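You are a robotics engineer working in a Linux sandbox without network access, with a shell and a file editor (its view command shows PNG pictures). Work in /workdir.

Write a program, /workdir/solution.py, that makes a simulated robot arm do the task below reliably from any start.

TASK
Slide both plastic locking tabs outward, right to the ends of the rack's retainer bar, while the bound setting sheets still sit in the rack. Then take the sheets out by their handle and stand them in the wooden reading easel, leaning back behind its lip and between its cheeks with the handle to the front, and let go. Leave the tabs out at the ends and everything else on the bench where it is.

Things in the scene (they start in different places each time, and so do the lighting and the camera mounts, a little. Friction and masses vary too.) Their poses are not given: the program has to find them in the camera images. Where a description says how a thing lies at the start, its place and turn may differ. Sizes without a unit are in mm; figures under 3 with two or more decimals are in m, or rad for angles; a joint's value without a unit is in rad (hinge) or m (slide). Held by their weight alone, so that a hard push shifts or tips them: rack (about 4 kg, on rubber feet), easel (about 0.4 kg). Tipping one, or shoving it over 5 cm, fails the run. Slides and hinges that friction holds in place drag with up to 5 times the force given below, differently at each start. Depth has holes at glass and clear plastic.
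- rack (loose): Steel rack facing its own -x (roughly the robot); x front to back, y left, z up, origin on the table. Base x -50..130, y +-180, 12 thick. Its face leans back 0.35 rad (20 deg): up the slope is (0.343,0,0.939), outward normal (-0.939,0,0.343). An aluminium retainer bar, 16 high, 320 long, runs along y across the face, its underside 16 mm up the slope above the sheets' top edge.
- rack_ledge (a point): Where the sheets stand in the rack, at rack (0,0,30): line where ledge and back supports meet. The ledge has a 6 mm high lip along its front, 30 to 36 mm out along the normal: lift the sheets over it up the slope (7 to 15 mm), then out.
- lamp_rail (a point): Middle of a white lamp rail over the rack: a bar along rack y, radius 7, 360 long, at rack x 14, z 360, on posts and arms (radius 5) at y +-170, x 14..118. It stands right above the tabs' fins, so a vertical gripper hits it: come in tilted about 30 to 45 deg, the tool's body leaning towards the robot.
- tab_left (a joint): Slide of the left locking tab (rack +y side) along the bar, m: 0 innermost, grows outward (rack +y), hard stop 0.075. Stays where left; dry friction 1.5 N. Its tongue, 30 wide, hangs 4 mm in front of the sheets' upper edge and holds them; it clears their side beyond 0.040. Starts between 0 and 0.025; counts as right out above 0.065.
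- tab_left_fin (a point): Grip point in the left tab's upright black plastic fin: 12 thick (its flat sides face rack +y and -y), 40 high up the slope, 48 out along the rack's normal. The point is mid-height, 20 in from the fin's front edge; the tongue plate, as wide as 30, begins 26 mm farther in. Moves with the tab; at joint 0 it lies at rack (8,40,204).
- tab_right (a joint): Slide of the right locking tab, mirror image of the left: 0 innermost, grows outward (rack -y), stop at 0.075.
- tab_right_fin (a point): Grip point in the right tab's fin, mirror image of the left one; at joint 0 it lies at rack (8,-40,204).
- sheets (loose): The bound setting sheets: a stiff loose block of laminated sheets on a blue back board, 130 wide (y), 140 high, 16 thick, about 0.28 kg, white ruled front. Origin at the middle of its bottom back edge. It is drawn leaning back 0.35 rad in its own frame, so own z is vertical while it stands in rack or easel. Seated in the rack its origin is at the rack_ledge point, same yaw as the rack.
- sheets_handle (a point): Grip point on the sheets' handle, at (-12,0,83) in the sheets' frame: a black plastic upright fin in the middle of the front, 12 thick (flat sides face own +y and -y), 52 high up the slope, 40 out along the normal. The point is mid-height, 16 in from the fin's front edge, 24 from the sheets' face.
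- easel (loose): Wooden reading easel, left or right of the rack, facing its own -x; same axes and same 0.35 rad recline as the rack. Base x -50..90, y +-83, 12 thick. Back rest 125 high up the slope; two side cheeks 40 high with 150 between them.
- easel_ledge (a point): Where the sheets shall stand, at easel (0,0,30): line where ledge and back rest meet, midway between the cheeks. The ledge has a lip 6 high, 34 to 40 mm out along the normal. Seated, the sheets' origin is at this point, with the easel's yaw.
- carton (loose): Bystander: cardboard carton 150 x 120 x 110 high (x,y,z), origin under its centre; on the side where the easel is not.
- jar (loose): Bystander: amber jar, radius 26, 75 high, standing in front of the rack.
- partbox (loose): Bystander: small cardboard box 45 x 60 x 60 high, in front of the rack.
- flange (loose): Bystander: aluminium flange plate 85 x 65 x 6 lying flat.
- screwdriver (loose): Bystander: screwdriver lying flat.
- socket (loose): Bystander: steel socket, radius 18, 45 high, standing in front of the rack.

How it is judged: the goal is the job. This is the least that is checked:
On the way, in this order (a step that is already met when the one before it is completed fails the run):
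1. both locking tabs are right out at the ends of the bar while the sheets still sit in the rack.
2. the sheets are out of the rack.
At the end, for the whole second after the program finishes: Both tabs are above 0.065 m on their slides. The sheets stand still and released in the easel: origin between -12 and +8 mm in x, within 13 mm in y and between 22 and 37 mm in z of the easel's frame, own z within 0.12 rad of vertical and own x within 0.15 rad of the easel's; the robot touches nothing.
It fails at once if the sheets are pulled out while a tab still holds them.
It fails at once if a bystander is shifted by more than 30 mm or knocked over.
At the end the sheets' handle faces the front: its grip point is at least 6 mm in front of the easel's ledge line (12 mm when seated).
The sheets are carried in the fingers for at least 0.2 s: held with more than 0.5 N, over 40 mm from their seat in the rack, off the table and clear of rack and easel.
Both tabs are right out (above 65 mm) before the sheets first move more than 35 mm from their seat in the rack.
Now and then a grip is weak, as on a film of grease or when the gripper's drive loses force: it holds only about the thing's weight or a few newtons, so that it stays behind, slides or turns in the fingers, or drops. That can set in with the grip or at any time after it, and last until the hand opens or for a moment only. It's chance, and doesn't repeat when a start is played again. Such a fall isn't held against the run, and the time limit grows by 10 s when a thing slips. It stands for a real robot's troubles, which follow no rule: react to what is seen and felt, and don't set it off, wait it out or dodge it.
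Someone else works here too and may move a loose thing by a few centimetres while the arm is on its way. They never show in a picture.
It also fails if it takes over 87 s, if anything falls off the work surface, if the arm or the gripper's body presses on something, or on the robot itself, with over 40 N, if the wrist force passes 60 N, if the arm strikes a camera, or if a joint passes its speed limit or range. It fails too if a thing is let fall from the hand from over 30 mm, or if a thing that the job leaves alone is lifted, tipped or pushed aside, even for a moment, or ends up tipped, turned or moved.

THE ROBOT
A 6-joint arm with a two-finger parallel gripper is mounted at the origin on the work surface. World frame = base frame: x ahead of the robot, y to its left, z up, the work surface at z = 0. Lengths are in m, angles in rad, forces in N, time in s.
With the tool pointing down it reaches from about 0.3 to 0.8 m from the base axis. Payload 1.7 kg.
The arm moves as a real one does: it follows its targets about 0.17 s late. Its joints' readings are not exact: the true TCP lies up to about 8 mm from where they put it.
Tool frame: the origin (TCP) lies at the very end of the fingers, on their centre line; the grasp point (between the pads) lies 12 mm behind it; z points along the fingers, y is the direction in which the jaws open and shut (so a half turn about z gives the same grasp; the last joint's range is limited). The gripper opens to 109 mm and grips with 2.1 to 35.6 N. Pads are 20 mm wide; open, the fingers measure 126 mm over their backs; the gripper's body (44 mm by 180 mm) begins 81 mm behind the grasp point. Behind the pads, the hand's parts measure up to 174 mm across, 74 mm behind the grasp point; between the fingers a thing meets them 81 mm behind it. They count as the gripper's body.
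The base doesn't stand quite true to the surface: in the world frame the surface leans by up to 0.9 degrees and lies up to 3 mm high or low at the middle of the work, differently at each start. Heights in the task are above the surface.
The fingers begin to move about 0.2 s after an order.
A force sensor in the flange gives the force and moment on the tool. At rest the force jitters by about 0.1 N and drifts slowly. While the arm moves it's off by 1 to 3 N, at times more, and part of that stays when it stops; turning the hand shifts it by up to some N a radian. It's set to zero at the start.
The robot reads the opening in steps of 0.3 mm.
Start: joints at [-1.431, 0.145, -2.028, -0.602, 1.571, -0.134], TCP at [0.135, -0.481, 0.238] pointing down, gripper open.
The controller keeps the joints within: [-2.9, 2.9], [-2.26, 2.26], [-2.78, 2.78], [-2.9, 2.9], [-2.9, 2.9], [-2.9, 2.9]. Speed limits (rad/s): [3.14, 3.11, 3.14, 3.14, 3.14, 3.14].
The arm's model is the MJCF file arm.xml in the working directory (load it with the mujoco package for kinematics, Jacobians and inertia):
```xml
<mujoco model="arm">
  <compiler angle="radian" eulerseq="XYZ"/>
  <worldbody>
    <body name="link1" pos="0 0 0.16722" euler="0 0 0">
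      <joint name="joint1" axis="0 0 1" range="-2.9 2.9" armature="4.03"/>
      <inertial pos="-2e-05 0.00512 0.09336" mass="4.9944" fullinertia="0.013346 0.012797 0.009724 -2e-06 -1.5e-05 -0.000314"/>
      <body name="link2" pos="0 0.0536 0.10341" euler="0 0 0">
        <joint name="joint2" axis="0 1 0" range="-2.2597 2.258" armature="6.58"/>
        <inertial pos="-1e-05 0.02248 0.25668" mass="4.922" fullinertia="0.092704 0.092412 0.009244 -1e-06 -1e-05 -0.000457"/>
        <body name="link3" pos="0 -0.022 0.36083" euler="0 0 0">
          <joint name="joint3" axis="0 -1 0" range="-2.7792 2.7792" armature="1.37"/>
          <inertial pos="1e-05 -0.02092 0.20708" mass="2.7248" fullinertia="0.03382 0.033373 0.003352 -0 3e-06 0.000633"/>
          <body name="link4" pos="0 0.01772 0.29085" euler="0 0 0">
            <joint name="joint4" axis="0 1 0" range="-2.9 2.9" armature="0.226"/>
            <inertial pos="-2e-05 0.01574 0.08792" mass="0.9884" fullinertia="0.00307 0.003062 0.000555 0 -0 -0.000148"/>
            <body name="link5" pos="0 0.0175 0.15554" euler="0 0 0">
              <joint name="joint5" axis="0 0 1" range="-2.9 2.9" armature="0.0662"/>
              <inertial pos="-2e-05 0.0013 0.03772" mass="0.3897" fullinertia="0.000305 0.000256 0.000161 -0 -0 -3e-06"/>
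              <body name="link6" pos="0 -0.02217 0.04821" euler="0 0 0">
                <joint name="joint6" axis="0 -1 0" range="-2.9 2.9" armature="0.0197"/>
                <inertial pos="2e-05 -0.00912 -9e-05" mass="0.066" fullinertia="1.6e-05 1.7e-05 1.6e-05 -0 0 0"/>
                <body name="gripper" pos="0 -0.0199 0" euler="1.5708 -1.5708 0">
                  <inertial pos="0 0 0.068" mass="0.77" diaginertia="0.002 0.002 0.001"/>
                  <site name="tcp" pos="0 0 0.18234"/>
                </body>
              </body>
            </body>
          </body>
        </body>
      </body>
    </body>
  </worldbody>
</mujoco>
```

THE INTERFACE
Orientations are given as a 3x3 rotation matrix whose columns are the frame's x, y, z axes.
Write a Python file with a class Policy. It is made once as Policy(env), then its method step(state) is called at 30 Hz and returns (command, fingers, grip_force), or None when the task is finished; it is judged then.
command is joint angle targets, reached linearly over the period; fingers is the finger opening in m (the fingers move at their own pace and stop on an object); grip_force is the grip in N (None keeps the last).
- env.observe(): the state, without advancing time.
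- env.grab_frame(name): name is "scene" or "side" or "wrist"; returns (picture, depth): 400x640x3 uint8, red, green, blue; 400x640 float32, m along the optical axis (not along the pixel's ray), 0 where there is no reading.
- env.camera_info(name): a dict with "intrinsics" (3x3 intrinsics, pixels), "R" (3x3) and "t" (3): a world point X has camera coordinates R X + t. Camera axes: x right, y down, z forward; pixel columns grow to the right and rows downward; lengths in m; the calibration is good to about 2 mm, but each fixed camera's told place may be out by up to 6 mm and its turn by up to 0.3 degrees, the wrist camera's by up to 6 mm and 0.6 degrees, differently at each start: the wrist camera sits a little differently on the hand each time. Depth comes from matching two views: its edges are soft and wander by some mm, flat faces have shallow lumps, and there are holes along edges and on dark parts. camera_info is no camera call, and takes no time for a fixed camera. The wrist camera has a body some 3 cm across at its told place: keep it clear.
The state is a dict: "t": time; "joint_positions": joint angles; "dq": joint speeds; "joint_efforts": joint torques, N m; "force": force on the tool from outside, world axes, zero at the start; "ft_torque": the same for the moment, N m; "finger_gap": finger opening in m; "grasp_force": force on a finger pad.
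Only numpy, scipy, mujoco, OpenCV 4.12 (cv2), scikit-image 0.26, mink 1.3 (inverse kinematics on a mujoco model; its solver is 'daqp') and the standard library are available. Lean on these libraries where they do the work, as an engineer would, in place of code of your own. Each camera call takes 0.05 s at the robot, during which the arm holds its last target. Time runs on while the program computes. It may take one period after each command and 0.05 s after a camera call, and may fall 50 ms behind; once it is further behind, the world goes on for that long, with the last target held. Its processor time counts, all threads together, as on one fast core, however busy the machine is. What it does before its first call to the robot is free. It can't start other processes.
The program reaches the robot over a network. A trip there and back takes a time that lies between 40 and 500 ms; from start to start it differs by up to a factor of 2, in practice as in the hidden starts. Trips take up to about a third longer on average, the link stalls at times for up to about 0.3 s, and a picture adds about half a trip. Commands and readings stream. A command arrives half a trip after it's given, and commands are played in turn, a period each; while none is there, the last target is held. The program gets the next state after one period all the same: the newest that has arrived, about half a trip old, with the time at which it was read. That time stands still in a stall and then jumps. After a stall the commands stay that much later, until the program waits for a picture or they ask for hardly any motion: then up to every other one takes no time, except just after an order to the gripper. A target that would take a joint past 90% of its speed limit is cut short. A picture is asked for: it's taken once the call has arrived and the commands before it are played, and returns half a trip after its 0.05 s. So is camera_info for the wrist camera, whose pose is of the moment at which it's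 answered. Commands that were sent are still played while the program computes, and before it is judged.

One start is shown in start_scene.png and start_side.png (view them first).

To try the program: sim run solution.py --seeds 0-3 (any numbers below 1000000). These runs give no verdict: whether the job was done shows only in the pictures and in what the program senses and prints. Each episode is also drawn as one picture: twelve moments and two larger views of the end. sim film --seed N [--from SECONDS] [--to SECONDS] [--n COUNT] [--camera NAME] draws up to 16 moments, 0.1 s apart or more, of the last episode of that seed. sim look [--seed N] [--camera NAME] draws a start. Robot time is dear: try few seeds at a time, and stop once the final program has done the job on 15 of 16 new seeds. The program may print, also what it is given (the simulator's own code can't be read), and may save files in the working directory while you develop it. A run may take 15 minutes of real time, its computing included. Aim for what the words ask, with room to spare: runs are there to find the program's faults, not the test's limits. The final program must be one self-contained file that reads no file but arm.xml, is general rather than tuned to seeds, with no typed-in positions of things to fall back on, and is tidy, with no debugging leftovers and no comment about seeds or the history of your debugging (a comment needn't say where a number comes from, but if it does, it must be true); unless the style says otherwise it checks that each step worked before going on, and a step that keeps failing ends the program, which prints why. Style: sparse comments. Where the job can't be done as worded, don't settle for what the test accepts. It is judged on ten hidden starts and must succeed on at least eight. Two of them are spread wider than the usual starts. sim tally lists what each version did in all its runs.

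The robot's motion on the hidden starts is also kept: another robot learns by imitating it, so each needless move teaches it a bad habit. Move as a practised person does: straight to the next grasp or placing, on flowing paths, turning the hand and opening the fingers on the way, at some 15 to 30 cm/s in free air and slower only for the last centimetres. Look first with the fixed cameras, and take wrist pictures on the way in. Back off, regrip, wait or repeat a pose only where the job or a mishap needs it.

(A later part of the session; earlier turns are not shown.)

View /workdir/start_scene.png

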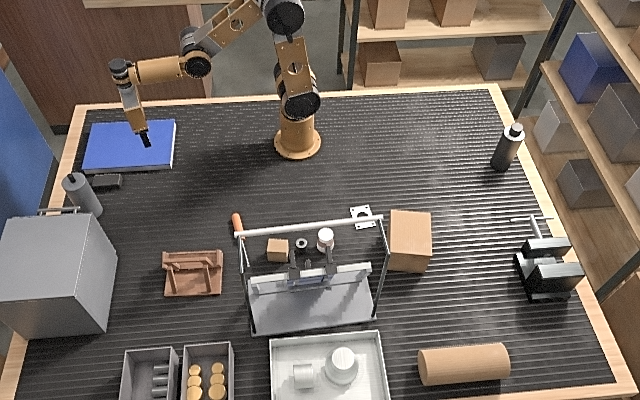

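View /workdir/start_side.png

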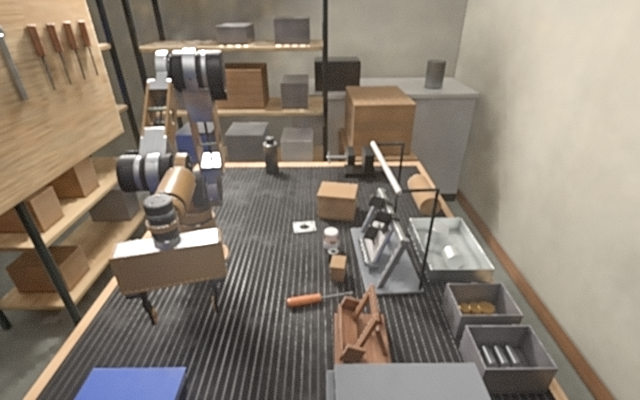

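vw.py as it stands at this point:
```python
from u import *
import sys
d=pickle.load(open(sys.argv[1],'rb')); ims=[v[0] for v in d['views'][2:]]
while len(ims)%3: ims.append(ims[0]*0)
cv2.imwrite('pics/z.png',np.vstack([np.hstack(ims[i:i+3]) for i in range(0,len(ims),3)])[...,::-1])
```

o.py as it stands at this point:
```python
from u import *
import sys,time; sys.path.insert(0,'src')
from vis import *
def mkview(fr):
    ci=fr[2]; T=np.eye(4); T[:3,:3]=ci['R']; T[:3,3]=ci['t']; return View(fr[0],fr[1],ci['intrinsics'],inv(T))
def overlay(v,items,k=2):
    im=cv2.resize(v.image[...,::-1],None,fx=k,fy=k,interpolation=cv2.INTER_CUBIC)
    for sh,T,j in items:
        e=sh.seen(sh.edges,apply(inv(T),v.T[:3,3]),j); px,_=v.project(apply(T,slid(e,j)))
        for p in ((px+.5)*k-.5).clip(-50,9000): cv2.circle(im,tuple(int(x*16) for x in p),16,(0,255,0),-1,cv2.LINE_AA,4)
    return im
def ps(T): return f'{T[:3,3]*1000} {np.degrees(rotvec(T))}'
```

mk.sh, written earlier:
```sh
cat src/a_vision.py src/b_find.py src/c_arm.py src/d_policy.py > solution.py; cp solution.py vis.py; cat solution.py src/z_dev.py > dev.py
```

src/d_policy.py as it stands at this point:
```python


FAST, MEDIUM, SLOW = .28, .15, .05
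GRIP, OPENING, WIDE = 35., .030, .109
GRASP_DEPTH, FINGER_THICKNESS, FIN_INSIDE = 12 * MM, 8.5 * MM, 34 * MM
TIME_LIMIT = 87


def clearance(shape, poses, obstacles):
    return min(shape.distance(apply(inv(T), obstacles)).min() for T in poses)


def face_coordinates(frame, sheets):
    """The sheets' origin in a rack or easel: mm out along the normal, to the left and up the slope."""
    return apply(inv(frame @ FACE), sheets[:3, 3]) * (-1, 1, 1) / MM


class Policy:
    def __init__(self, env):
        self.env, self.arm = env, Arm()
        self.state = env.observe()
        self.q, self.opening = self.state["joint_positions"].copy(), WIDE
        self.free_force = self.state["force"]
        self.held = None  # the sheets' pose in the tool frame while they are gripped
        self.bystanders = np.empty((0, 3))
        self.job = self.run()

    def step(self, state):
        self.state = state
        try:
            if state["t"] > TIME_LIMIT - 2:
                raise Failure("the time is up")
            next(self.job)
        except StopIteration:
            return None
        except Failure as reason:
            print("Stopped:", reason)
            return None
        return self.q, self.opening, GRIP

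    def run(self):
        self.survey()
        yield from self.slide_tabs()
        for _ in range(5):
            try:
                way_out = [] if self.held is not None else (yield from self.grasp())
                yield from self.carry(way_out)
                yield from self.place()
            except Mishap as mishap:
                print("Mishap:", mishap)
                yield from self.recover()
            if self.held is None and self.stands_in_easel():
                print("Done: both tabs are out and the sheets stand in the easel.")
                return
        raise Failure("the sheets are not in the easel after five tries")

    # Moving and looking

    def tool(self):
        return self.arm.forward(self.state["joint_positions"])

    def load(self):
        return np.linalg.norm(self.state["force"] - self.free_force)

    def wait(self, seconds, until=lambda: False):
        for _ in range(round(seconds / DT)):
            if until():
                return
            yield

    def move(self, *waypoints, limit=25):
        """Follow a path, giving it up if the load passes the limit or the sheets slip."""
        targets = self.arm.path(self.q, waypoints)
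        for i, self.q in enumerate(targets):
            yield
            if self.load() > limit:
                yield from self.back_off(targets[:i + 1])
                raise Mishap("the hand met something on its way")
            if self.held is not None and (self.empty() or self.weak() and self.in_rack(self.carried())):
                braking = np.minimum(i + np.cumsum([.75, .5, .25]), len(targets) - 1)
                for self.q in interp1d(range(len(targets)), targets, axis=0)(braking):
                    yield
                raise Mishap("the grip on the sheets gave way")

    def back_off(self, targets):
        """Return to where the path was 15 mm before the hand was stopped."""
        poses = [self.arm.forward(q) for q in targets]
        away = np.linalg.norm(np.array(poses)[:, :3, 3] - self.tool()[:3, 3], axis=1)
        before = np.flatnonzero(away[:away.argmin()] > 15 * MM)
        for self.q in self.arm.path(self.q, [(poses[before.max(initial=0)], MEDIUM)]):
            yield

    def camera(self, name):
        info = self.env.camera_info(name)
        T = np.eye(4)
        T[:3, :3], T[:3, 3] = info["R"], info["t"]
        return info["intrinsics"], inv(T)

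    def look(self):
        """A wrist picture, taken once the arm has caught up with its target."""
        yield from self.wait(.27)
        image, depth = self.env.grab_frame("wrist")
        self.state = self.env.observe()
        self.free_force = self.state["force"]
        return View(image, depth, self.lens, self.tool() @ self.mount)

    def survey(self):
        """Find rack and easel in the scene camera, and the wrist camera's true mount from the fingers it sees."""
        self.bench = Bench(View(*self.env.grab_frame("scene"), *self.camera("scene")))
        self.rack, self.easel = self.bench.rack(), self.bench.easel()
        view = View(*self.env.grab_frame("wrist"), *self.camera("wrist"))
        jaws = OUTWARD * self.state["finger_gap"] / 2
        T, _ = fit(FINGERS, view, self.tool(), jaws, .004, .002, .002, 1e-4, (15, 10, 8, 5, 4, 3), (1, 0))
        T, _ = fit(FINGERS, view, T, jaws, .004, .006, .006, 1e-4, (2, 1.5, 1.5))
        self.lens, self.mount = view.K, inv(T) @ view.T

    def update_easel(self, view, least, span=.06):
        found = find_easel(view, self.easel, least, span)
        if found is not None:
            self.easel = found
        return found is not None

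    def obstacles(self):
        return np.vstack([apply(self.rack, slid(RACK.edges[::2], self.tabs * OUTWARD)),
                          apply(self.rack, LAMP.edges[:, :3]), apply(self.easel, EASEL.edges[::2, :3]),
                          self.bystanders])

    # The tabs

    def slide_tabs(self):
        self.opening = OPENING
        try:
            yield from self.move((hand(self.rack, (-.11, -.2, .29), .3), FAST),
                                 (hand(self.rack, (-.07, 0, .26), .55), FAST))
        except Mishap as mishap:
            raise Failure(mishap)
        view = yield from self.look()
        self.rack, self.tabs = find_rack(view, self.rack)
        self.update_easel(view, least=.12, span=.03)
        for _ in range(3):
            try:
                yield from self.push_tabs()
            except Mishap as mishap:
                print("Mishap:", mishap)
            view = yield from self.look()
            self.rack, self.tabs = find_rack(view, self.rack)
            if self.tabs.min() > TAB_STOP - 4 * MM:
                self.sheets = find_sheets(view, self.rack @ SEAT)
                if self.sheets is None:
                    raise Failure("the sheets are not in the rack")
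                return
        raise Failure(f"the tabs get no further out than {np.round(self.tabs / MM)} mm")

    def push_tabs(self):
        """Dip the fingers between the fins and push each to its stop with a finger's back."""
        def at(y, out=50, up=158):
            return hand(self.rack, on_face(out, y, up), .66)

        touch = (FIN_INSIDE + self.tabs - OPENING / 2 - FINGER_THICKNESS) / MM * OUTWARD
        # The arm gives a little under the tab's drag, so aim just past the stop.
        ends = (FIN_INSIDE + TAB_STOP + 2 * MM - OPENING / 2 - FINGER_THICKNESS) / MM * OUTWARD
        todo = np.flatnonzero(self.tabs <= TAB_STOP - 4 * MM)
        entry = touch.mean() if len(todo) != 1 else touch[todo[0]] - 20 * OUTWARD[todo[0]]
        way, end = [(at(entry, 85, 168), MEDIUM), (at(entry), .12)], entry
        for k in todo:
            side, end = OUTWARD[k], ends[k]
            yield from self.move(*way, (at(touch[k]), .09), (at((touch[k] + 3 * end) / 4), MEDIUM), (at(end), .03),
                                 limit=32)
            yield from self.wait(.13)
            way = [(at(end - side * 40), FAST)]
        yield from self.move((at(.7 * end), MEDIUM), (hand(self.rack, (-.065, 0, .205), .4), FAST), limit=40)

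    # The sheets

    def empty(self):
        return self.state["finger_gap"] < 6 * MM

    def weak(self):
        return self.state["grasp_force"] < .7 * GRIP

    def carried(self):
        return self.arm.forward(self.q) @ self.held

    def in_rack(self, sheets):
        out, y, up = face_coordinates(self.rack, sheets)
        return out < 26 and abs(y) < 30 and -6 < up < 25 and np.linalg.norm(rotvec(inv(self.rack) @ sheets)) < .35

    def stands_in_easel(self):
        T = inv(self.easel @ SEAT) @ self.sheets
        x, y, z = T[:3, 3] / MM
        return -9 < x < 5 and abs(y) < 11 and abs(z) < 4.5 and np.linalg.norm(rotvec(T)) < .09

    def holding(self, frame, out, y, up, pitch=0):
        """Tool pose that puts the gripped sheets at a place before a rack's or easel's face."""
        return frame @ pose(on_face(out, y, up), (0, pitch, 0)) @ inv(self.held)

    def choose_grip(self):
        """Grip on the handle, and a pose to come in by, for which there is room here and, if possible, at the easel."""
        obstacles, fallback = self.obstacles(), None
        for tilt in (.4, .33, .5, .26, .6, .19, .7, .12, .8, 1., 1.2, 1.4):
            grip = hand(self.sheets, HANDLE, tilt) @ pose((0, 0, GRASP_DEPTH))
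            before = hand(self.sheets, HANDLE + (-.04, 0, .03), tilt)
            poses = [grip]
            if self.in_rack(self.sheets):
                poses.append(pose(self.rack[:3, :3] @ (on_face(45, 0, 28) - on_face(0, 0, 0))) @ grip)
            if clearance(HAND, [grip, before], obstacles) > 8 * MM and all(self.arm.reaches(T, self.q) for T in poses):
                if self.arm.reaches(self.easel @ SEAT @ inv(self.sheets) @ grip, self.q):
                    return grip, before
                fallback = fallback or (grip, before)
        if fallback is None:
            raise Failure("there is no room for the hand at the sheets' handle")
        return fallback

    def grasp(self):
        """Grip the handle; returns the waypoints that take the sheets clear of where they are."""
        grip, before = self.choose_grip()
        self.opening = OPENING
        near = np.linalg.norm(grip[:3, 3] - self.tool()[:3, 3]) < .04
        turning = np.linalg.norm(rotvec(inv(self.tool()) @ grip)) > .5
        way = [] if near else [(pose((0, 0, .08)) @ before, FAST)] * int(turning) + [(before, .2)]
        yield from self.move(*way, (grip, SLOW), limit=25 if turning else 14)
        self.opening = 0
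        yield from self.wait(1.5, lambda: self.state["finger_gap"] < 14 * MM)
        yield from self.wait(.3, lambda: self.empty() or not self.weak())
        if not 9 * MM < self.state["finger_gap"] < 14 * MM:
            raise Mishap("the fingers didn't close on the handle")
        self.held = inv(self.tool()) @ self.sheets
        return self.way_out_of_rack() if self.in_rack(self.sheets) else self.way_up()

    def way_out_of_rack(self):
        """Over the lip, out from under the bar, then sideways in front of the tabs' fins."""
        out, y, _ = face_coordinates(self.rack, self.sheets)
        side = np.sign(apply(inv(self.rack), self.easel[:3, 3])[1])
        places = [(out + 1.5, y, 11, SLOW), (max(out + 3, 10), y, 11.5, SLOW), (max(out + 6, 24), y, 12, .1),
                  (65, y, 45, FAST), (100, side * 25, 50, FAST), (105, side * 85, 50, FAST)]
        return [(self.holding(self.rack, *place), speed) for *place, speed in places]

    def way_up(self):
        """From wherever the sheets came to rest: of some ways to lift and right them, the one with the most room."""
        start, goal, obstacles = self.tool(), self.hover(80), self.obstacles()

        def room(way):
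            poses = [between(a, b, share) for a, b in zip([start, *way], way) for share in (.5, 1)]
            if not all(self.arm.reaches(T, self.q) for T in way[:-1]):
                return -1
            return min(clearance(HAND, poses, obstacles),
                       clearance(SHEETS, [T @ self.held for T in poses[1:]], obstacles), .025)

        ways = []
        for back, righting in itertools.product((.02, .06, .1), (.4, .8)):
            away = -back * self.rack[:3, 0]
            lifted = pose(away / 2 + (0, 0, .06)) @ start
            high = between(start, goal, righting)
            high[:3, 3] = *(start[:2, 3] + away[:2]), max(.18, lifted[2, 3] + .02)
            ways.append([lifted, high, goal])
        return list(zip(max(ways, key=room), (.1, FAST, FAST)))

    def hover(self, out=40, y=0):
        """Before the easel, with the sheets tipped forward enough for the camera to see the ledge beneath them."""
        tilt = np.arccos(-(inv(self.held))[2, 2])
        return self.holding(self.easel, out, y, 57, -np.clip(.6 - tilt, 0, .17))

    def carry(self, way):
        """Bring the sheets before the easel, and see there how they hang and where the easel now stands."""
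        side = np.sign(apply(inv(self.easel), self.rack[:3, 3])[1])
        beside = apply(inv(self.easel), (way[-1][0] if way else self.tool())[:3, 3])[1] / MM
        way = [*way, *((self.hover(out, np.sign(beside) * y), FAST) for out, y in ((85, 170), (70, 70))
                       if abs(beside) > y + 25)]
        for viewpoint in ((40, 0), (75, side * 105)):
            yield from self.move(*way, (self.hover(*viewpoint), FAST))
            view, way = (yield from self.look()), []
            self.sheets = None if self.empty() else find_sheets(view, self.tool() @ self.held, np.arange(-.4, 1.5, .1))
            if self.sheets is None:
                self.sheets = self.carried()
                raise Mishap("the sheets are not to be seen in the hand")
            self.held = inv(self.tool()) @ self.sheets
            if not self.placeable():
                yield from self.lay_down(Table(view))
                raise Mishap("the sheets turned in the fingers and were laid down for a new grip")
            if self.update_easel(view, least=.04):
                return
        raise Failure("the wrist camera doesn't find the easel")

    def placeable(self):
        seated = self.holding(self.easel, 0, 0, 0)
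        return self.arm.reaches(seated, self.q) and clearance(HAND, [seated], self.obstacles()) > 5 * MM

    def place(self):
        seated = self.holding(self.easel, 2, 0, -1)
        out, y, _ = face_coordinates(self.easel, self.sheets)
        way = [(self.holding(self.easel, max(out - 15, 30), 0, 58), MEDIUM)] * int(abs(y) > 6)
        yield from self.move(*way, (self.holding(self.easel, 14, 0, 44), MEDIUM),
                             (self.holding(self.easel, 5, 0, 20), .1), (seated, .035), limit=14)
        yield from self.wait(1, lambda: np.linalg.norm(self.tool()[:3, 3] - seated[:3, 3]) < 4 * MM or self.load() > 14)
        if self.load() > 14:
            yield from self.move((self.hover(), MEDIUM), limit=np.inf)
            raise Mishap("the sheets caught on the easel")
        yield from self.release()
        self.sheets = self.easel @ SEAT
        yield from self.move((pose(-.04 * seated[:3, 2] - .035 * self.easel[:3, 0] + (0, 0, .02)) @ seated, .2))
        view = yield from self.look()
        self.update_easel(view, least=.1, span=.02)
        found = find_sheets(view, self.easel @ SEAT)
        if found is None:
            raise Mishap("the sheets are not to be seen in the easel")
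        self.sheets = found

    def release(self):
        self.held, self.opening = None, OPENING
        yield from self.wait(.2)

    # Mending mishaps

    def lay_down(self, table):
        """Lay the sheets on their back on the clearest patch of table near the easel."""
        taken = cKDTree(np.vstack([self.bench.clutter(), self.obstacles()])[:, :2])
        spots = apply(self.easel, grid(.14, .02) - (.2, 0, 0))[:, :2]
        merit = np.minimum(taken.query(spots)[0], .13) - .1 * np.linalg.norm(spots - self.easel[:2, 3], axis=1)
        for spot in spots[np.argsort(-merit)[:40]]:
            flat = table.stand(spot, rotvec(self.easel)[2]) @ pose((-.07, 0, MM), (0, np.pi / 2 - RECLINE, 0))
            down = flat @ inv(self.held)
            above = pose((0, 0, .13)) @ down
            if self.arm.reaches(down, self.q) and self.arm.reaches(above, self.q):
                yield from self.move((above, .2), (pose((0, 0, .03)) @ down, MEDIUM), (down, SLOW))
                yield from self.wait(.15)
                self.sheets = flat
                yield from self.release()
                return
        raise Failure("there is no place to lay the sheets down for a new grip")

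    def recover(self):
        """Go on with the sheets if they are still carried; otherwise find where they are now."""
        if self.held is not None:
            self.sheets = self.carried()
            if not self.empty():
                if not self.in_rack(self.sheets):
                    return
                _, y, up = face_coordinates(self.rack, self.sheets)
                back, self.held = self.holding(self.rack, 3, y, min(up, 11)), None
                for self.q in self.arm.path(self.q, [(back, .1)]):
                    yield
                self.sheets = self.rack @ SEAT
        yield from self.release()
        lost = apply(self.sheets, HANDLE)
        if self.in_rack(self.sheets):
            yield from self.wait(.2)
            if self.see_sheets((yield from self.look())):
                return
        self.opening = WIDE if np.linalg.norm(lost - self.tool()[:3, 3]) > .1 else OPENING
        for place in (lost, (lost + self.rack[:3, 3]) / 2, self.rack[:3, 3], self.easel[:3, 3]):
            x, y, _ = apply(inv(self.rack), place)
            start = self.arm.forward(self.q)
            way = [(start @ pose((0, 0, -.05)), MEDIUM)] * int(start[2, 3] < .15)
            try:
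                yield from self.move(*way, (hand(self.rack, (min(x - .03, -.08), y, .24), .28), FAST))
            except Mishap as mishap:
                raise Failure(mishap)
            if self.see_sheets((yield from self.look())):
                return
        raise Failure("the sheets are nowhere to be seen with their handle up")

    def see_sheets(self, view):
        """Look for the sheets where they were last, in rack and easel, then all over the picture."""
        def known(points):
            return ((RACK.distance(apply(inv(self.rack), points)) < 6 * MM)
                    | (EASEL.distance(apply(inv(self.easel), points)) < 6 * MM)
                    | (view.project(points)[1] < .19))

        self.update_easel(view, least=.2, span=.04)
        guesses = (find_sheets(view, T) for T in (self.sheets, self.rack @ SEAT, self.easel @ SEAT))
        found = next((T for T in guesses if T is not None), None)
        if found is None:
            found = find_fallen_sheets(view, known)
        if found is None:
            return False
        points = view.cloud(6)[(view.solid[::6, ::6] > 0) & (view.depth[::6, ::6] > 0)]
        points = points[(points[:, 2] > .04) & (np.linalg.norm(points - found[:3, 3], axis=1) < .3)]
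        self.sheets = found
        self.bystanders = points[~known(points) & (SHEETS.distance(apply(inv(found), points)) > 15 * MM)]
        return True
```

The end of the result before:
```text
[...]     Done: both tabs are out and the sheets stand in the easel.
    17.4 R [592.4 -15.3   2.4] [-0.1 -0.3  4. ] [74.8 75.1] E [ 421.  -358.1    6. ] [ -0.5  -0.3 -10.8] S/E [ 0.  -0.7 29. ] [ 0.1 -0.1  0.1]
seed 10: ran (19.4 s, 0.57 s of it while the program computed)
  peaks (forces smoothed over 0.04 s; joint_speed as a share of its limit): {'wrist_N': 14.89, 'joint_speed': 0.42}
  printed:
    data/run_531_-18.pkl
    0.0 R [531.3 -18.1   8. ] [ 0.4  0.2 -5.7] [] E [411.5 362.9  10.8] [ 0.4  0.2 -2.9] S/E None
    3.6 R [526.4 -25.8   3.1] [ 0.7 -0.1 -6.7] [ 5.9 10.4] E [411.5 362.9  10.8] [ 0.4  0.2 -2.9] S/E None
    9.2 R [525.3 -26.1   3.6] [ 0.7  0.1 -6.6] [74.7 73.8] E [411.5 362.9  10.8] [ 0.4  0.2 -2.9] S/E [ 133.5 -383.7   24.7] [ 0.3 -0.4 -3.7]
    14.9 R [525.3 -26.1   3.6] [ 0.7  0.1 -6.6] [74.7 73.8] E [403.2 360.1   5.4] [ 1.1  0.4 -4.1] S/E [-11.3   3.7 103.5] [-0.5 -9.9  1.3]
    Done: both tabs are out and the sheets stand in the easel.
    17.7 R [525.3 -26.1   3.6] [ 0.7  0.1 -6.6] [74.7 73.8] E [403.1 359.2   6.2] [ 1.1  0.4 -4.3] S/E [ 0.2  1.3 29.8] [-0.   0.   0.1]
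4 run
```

```bash
cd /workdir; python vw.py data/run_483_-104.pkl; cat > v.py <<'E'
from o import *
np.set_printoptions(precision=1)
def counts(shape,view,T,j=()):
    s=depth_score(view,.008)(apply(T,slid(visible_faces(shape,view,T,j,600),j))); return (s>.4).mean().round(3),(s<-.5).mean().round(3)
for k in ('483_-104','472_38','594_-6','531_-18'):
    d=pickle.load(open(f'data/run_{k}.pkl','rb')); v=View(*d['views'][4]); G=d['easel']
    T=track(EASEL,v,pose((-.018,.011,0))@G); T2,_=fit(EASEL, v, T, lean=.003, reaches=(10, 10, 8, 8, 6, 4, 3, 2, 2)); print(ps(inv(G)@T),ps(inv(G)@T2),counts(EASEL,v,T2), counts(EASEL,View(*d['views'][2]),G))
E
python v.py
```

View /workdir/pics/z.png

```text
[-1.3  1.8  0.8] [-0.  -0.1  1.7] [ 1.2 -1.2  0.1] [-0.  -0.1  0.3] (np.float64(0.028), np.float64(0.005)) (np.float64(0.052), np.float64(0.068))
[ 1.9  1.2 -0.2] [0. 0. 0.] [-0.2  1.7 -0.5] [0. 0. 0.] (np.float64(0.102), np.float64(0.0)) (np.float64(0.348), np.float64(0.053))
[ 5.3 -1.  -0.7] [ 0.1  0.1 -3.4] [ 0.6  0.2 -1.5] [ 0.1  0.1 -0.1] (np.float64(0.21), np.float64(0.0)) (np.float64(0.012), np.float64(0.0))
[1.9 1.2 0.1] [-0.   0.   1.7] [ 0.1  0.8 -0.8] [-0.   0.   0.2] (np.float64(0.13), np.float64(0.0)) (np.float64(0.098), np.float64(0.0))
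```

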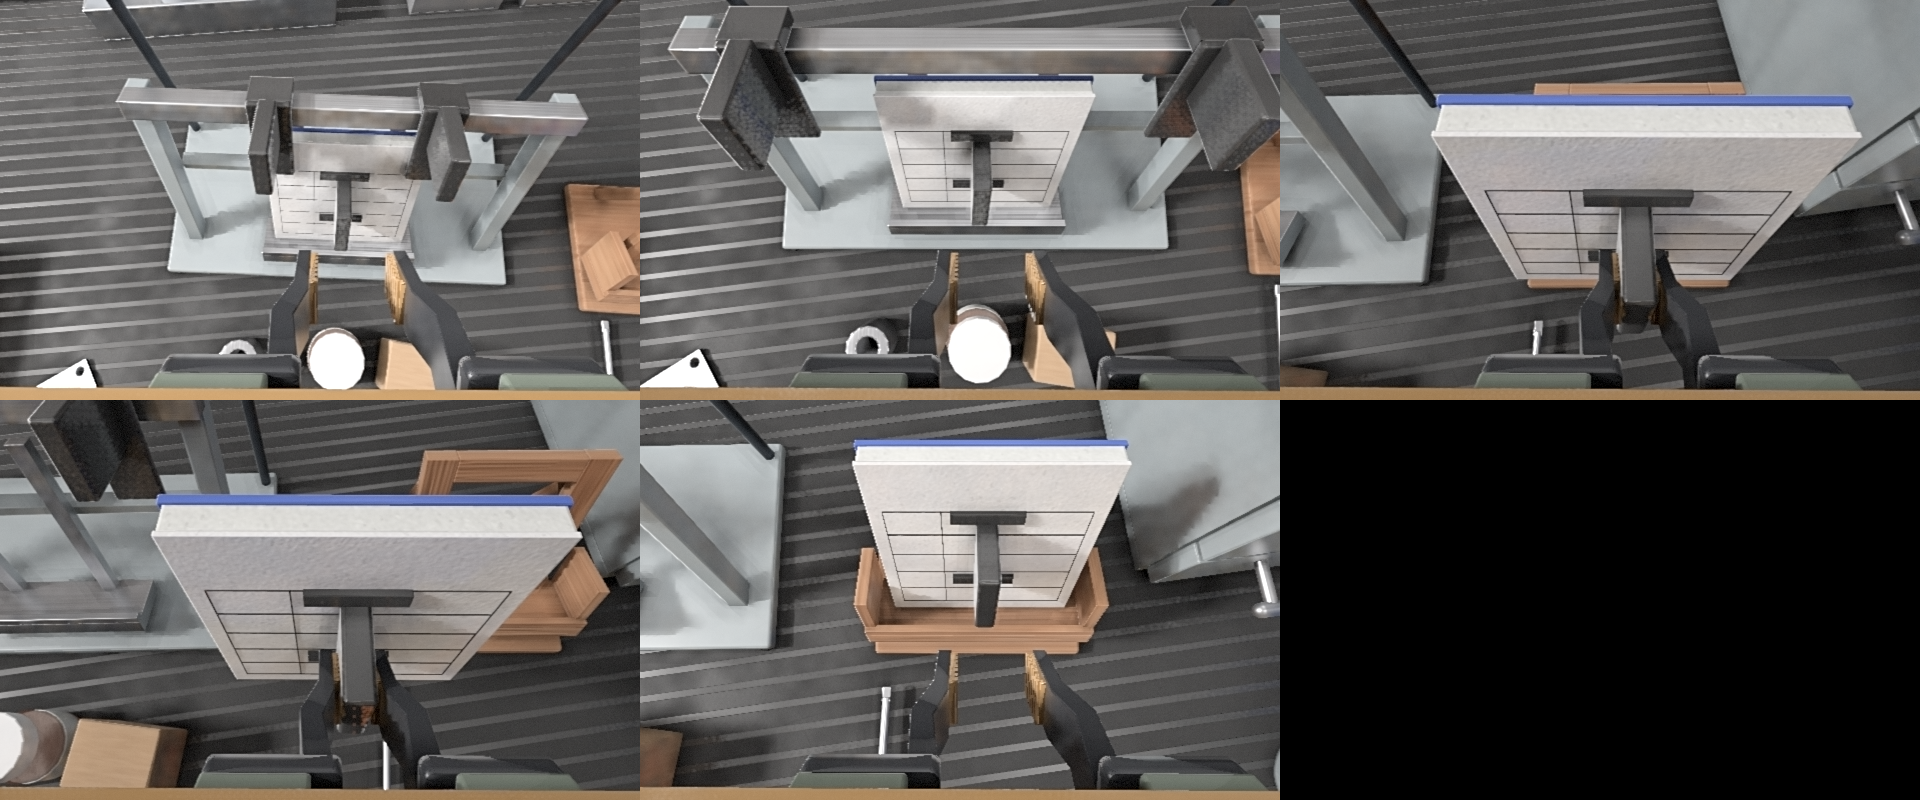

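```bash
cd /workdir; python - <<'E'
s=open('src/d_policy.py').read()
s=s.replace("(100, side * 25, 50, FAST), (105, side * 85, 50, FAST)]","(105, side * 25, 50, FAST)]")
a=s.index("        side = np.sign(apply(inv(self.easel), self.rack"); b=s.index("            yield from self.move(*way, (self.hover(*viewpoint)")
s=s[:a]+'''        beside = apply(inv(self.easel), (way[-1][0] if way else self.tool())[:3, 3])[1] / MM
        for out, y in ((85, 165), (70, 70)):
            if abs(beside) > y + 10:
                via = self.hover(out, np.sign(beside) * y)
                before_rack, along_rack, _ = face_coordinates(self.rack, via @ self.held)
                lacking = max(110 - before_rack, 0) * MM * (abs(along_rack) < 225)
                way = [*way, (pose(-lacking * self.rack[:3, 0]) @ via, FAST)]
        # The sheets can hide an easel that stands further back than expected: look closer, then from beside it.
        for viewpoint in ((40, 0), (20, 0), (75, 105 * np.sign(apply(inv(self.easel), self.rack[:3, 3])[1]))):
'''+s[b:]
open('src/d_policy.py','w').write(s)
E
sh mk.sh; python kin.py | awk '{print $1,$2,$3,$7,$11,$15,$17}' | column -c 200
cat > mkf.sh <<'E'
# usage: mkf.sh name delay force duration
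cat dev.py > $1; cat >> $1 <<F
Dev = Policy
class Policy(Dev):
    t0 = None; over = False
    def step(self, state):
        r = super().step(state)
        if r is None: return r
        if self.t0 is None and self.held is not None: self.t0 = len(self.trace)
        if self.t0 is not None and not self.over:
            t = (len(self.trace) - self.t0) / 30 - $2
            if r[1] > 0 or t > $4: self.over = True
            elif t > 0: return r[0], r[1], $3
        return r
F
E
sh mkf.sh f1.py 0.1 2.1 99; sh mkf.sh f2.py 1.3 2.1 99; sim run f1.py --seeds 11 | grep -v drawn; sim run f2.py --seeds 12-13
```

```text
seed 11: ran (22.32 s, 0.62 s of it while the program computed)
  peaks (forces smoothed over 0.04 s; joint_speed as a share of its limit): {'wrist_N': 17.31, 'joint_speed': 0.4}
  printed:
    data/run_504_-10.pkl
    0.0 R [504.  -10.4   1.4] [-0.3 -0.3 -8. ] [] E [481.6 343.3  -0.4] [-0.3 -0.3  0. ] S/E None
    3.7 R [506.4 -10.9   0.3] [-0.3 -0.8 -9. ] [ 5.  23.1] E [497.  347.1  -2.4] [-0.3 -0.8 -0.7] S/E None
    9.5 R [505.9 -11.    0.7] [-0.3 -0.8 -9. ] [75.3 75.8] E [497.  347.1  -2.4] [-0.3 -0.8 -0.7] S/E [  13.5 -358.    30.1] [ 0.  -0.4 -8.4]
    Mishap: the grip on the sheets gave way
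    13.1 R [505.9 -11.    0.7] [-0.3 -0.8 -9. ] [75.3 75.8] E [497.  347.1  -2.4] [-0.3 -0.8 -0.7] S/E [  12.6 -359.9   30.7] [-0.  -0.1 -8.4]
    17.5 R [505.9 -11.    0.7] [-0.3 -0.8 -9. ] [75.3 75.8] E [492.1 349.1  -2.2] [ 0.  -0.5 -0.9] S/E [-13.6  -2.7  97.9] [ -0.4 -10.    0.1]
    Done: both tabs are out and the sheets stand in the easel.
    20.6 R [505.9 -11.    0.7] [-0.3 -0.8 -9. ] [75.3 75.8] E [492.2 347.3  -0.5] [-0.  -0.6 -0.8] S/E [ 0.5  1.2 29.4] [-0.  -0.1  0. ]
1 run
seed 12: ran (34.18 s, 1.36 s of it while the program computed)
  peaks (forces smoothed over 0.04 s; joint_speed as a share of its limit): {'wrist_N': 12.93, 'joint_speed': 0.49}
  printed:
    data/run_445_109.pkl
    0.0 R [445.1 109.   -6. ] [-0.4 -0.7 -8. ] [] E [418.1 443.8  -9.2] [-0.5 -0.7  0. ] S/E None
    4.1 R [448.1  99.6   4.5] [ 0.2 -1.3 -6.3] [23.8  3. ] E [424.7 442.    5.5] [ 0.2 -1.2 -0.1] S/E None
    9.5 R [446.2  98.9   3.8] [ 0.2 -1.  -6.3] [74.7 74.3] E [424.7 442.    5.5] [ 0.2 -1.2 -0.1] S/E [  21.7 -343.1   28.2] [-0.2  0.2 -6.1]
    Mishap: the grip on the sheets gave way
    15.3 R [446.2  98.9   3.8] [ 0.2 -1.  -6.3] [74.7 74.3] E [421.1 447.2   3.4] [ 0.4 -0.7 -0.7] S/E [-113.7 -135.7    0. ] [  8.   63.4 -12.8]
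    20.9 R [446.2  98.9   3.8] [ 0.2 -1.  -6.3] [74.7 74.3] E [357.4 442.6  11.5] [-0.7  1.7 -0.4] S/E [42.3  4.5 93.5] [ 1.1 -2.7 -0.2]
    Mishap: the sheets are not to be seen in the easel
    23.8 R [446.2  98.9   3.8] [ 0.2 -1.  -6.3] [74.7 74.3] E [357.4 442.6  11.5] [-0.7  1.7 -0.4] S/E [ 0.  0. 30.] [ 0. -0.  0.]
    25.9 R [446.2  98.9   3.8] [ 0.2 -1.  -6.3] [74.7 74.3] E [357.4 442.6  11.5] [-0.7  1.7 -0.4] S/E [ 0.  0. 30.] [ 0. -0.  0.]
    27.8 R [446.2  98.9   3.8] [ 0.2 -1.  -6.3] [74.7 74.3] E [357.4 442.6  11.5] [-0.7  1.7 -0.4] S/E [ 0.  0. 30.] [ 0. -0.  0.]
    29.8 R [446.2  98.9   3.8] [ 0.2 -1.  -6.3] [74.7 74.3] E [357.4 442.6  11.5] [-0.7  1.7 -0.4] S/E [ 0.  0. 30.] [ 0. -0.  0.]
    Stopped: the sheets are nowhere to be seen with their handle up
    32.3 R [446.2  98.9   3.8] [ 0.2 -1.  -6.3] [74.7 74.3] E [357.4 442.6  11.5] [-0.7  1.7 -0.4] S/E [ 0.  0. 30.] [ 0. -0.  0.]
seed 13: ran (29.42 s, 0.58 s of it while the program computed)
  peaks (forces smoothed over 0.04 s; joint_speed as a share of its limit): {'wrist_N': 9.68, 'joint_speed': 0.48}; upsets: ['easel was moved 32 mm at 13.2 s']
  printed:
    data/run_581_-5.pkl
    0.0 R [581.3  -4.9  -3.1] [ 0.1  0.2 -3.4] [] E [502.5 351.4  -2. ] [0.1 0.2 8.6] S/E None
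    3.7 R [585.1  -9.9   2.7] [ 0.4 -0.5 -4.9] [24.1 16.6] E [513.  343.    3.9] [ 0.3 -0.5  6.9] S/E None
    9.0 R [584.4  -9.6   3. ] [ 0.3 -0.4 -5. ] [74.8 75.6] E [513.  343.    3.9] [ 0.3 -0.5  6.9] S/E [  28.2 -358.9   29.9] [ -0.1  -0.1 -11.7]
    14.1 R [584.4  -9.6   3. ] [ 0.3 -0.4 -5. ] [74.8 75.6] E [513.  343.    3.9] [ 0.3 -0.5  6.9] S/E [-94.8  -0.1  90.3] [ 0.1 43.  -0.1]
    Mishap: the sheets turned in the fingers and were laid down for a new grip
    19.0 R [584.4  -9.6   3. ] [ 0.3 -0.4 -5. ] [74.8 75.6] E [513.  343.    3.9] [ 0.3 -0.5  6.9] S/E [-329.6   39.3    4.9] [ 0.1 70.4  0.5]
    24.8 R [584.4  -9.6   3. ] [ 0.3 -0.4 -5. ] [74.8 75.6] E [492.4 317.7   4.5] [ 0.8 -0.3  6.2] S/E [ 3.8 24.4 96.6] [ -0.4 -10.    0.6]
    Done: both tabs are out and the sheets stand in the easel.
    27.8 R [584.4  -9.6   3. ] [ 0.3 -0.4 -5. ] [74.8 75.6] E [490.7 316.9   3.8] [ 0.6 -0.1  6. ] S/E [ 0.2 -0.1 29.4] [ 0.  -0.1  0.3]
seed 12 drawn, picture: /workdir/pics/film_36_12.png
seed 13 drawn, picture: /workdir/pics/film_36_13.png
2 run
bash: column: command not found
```

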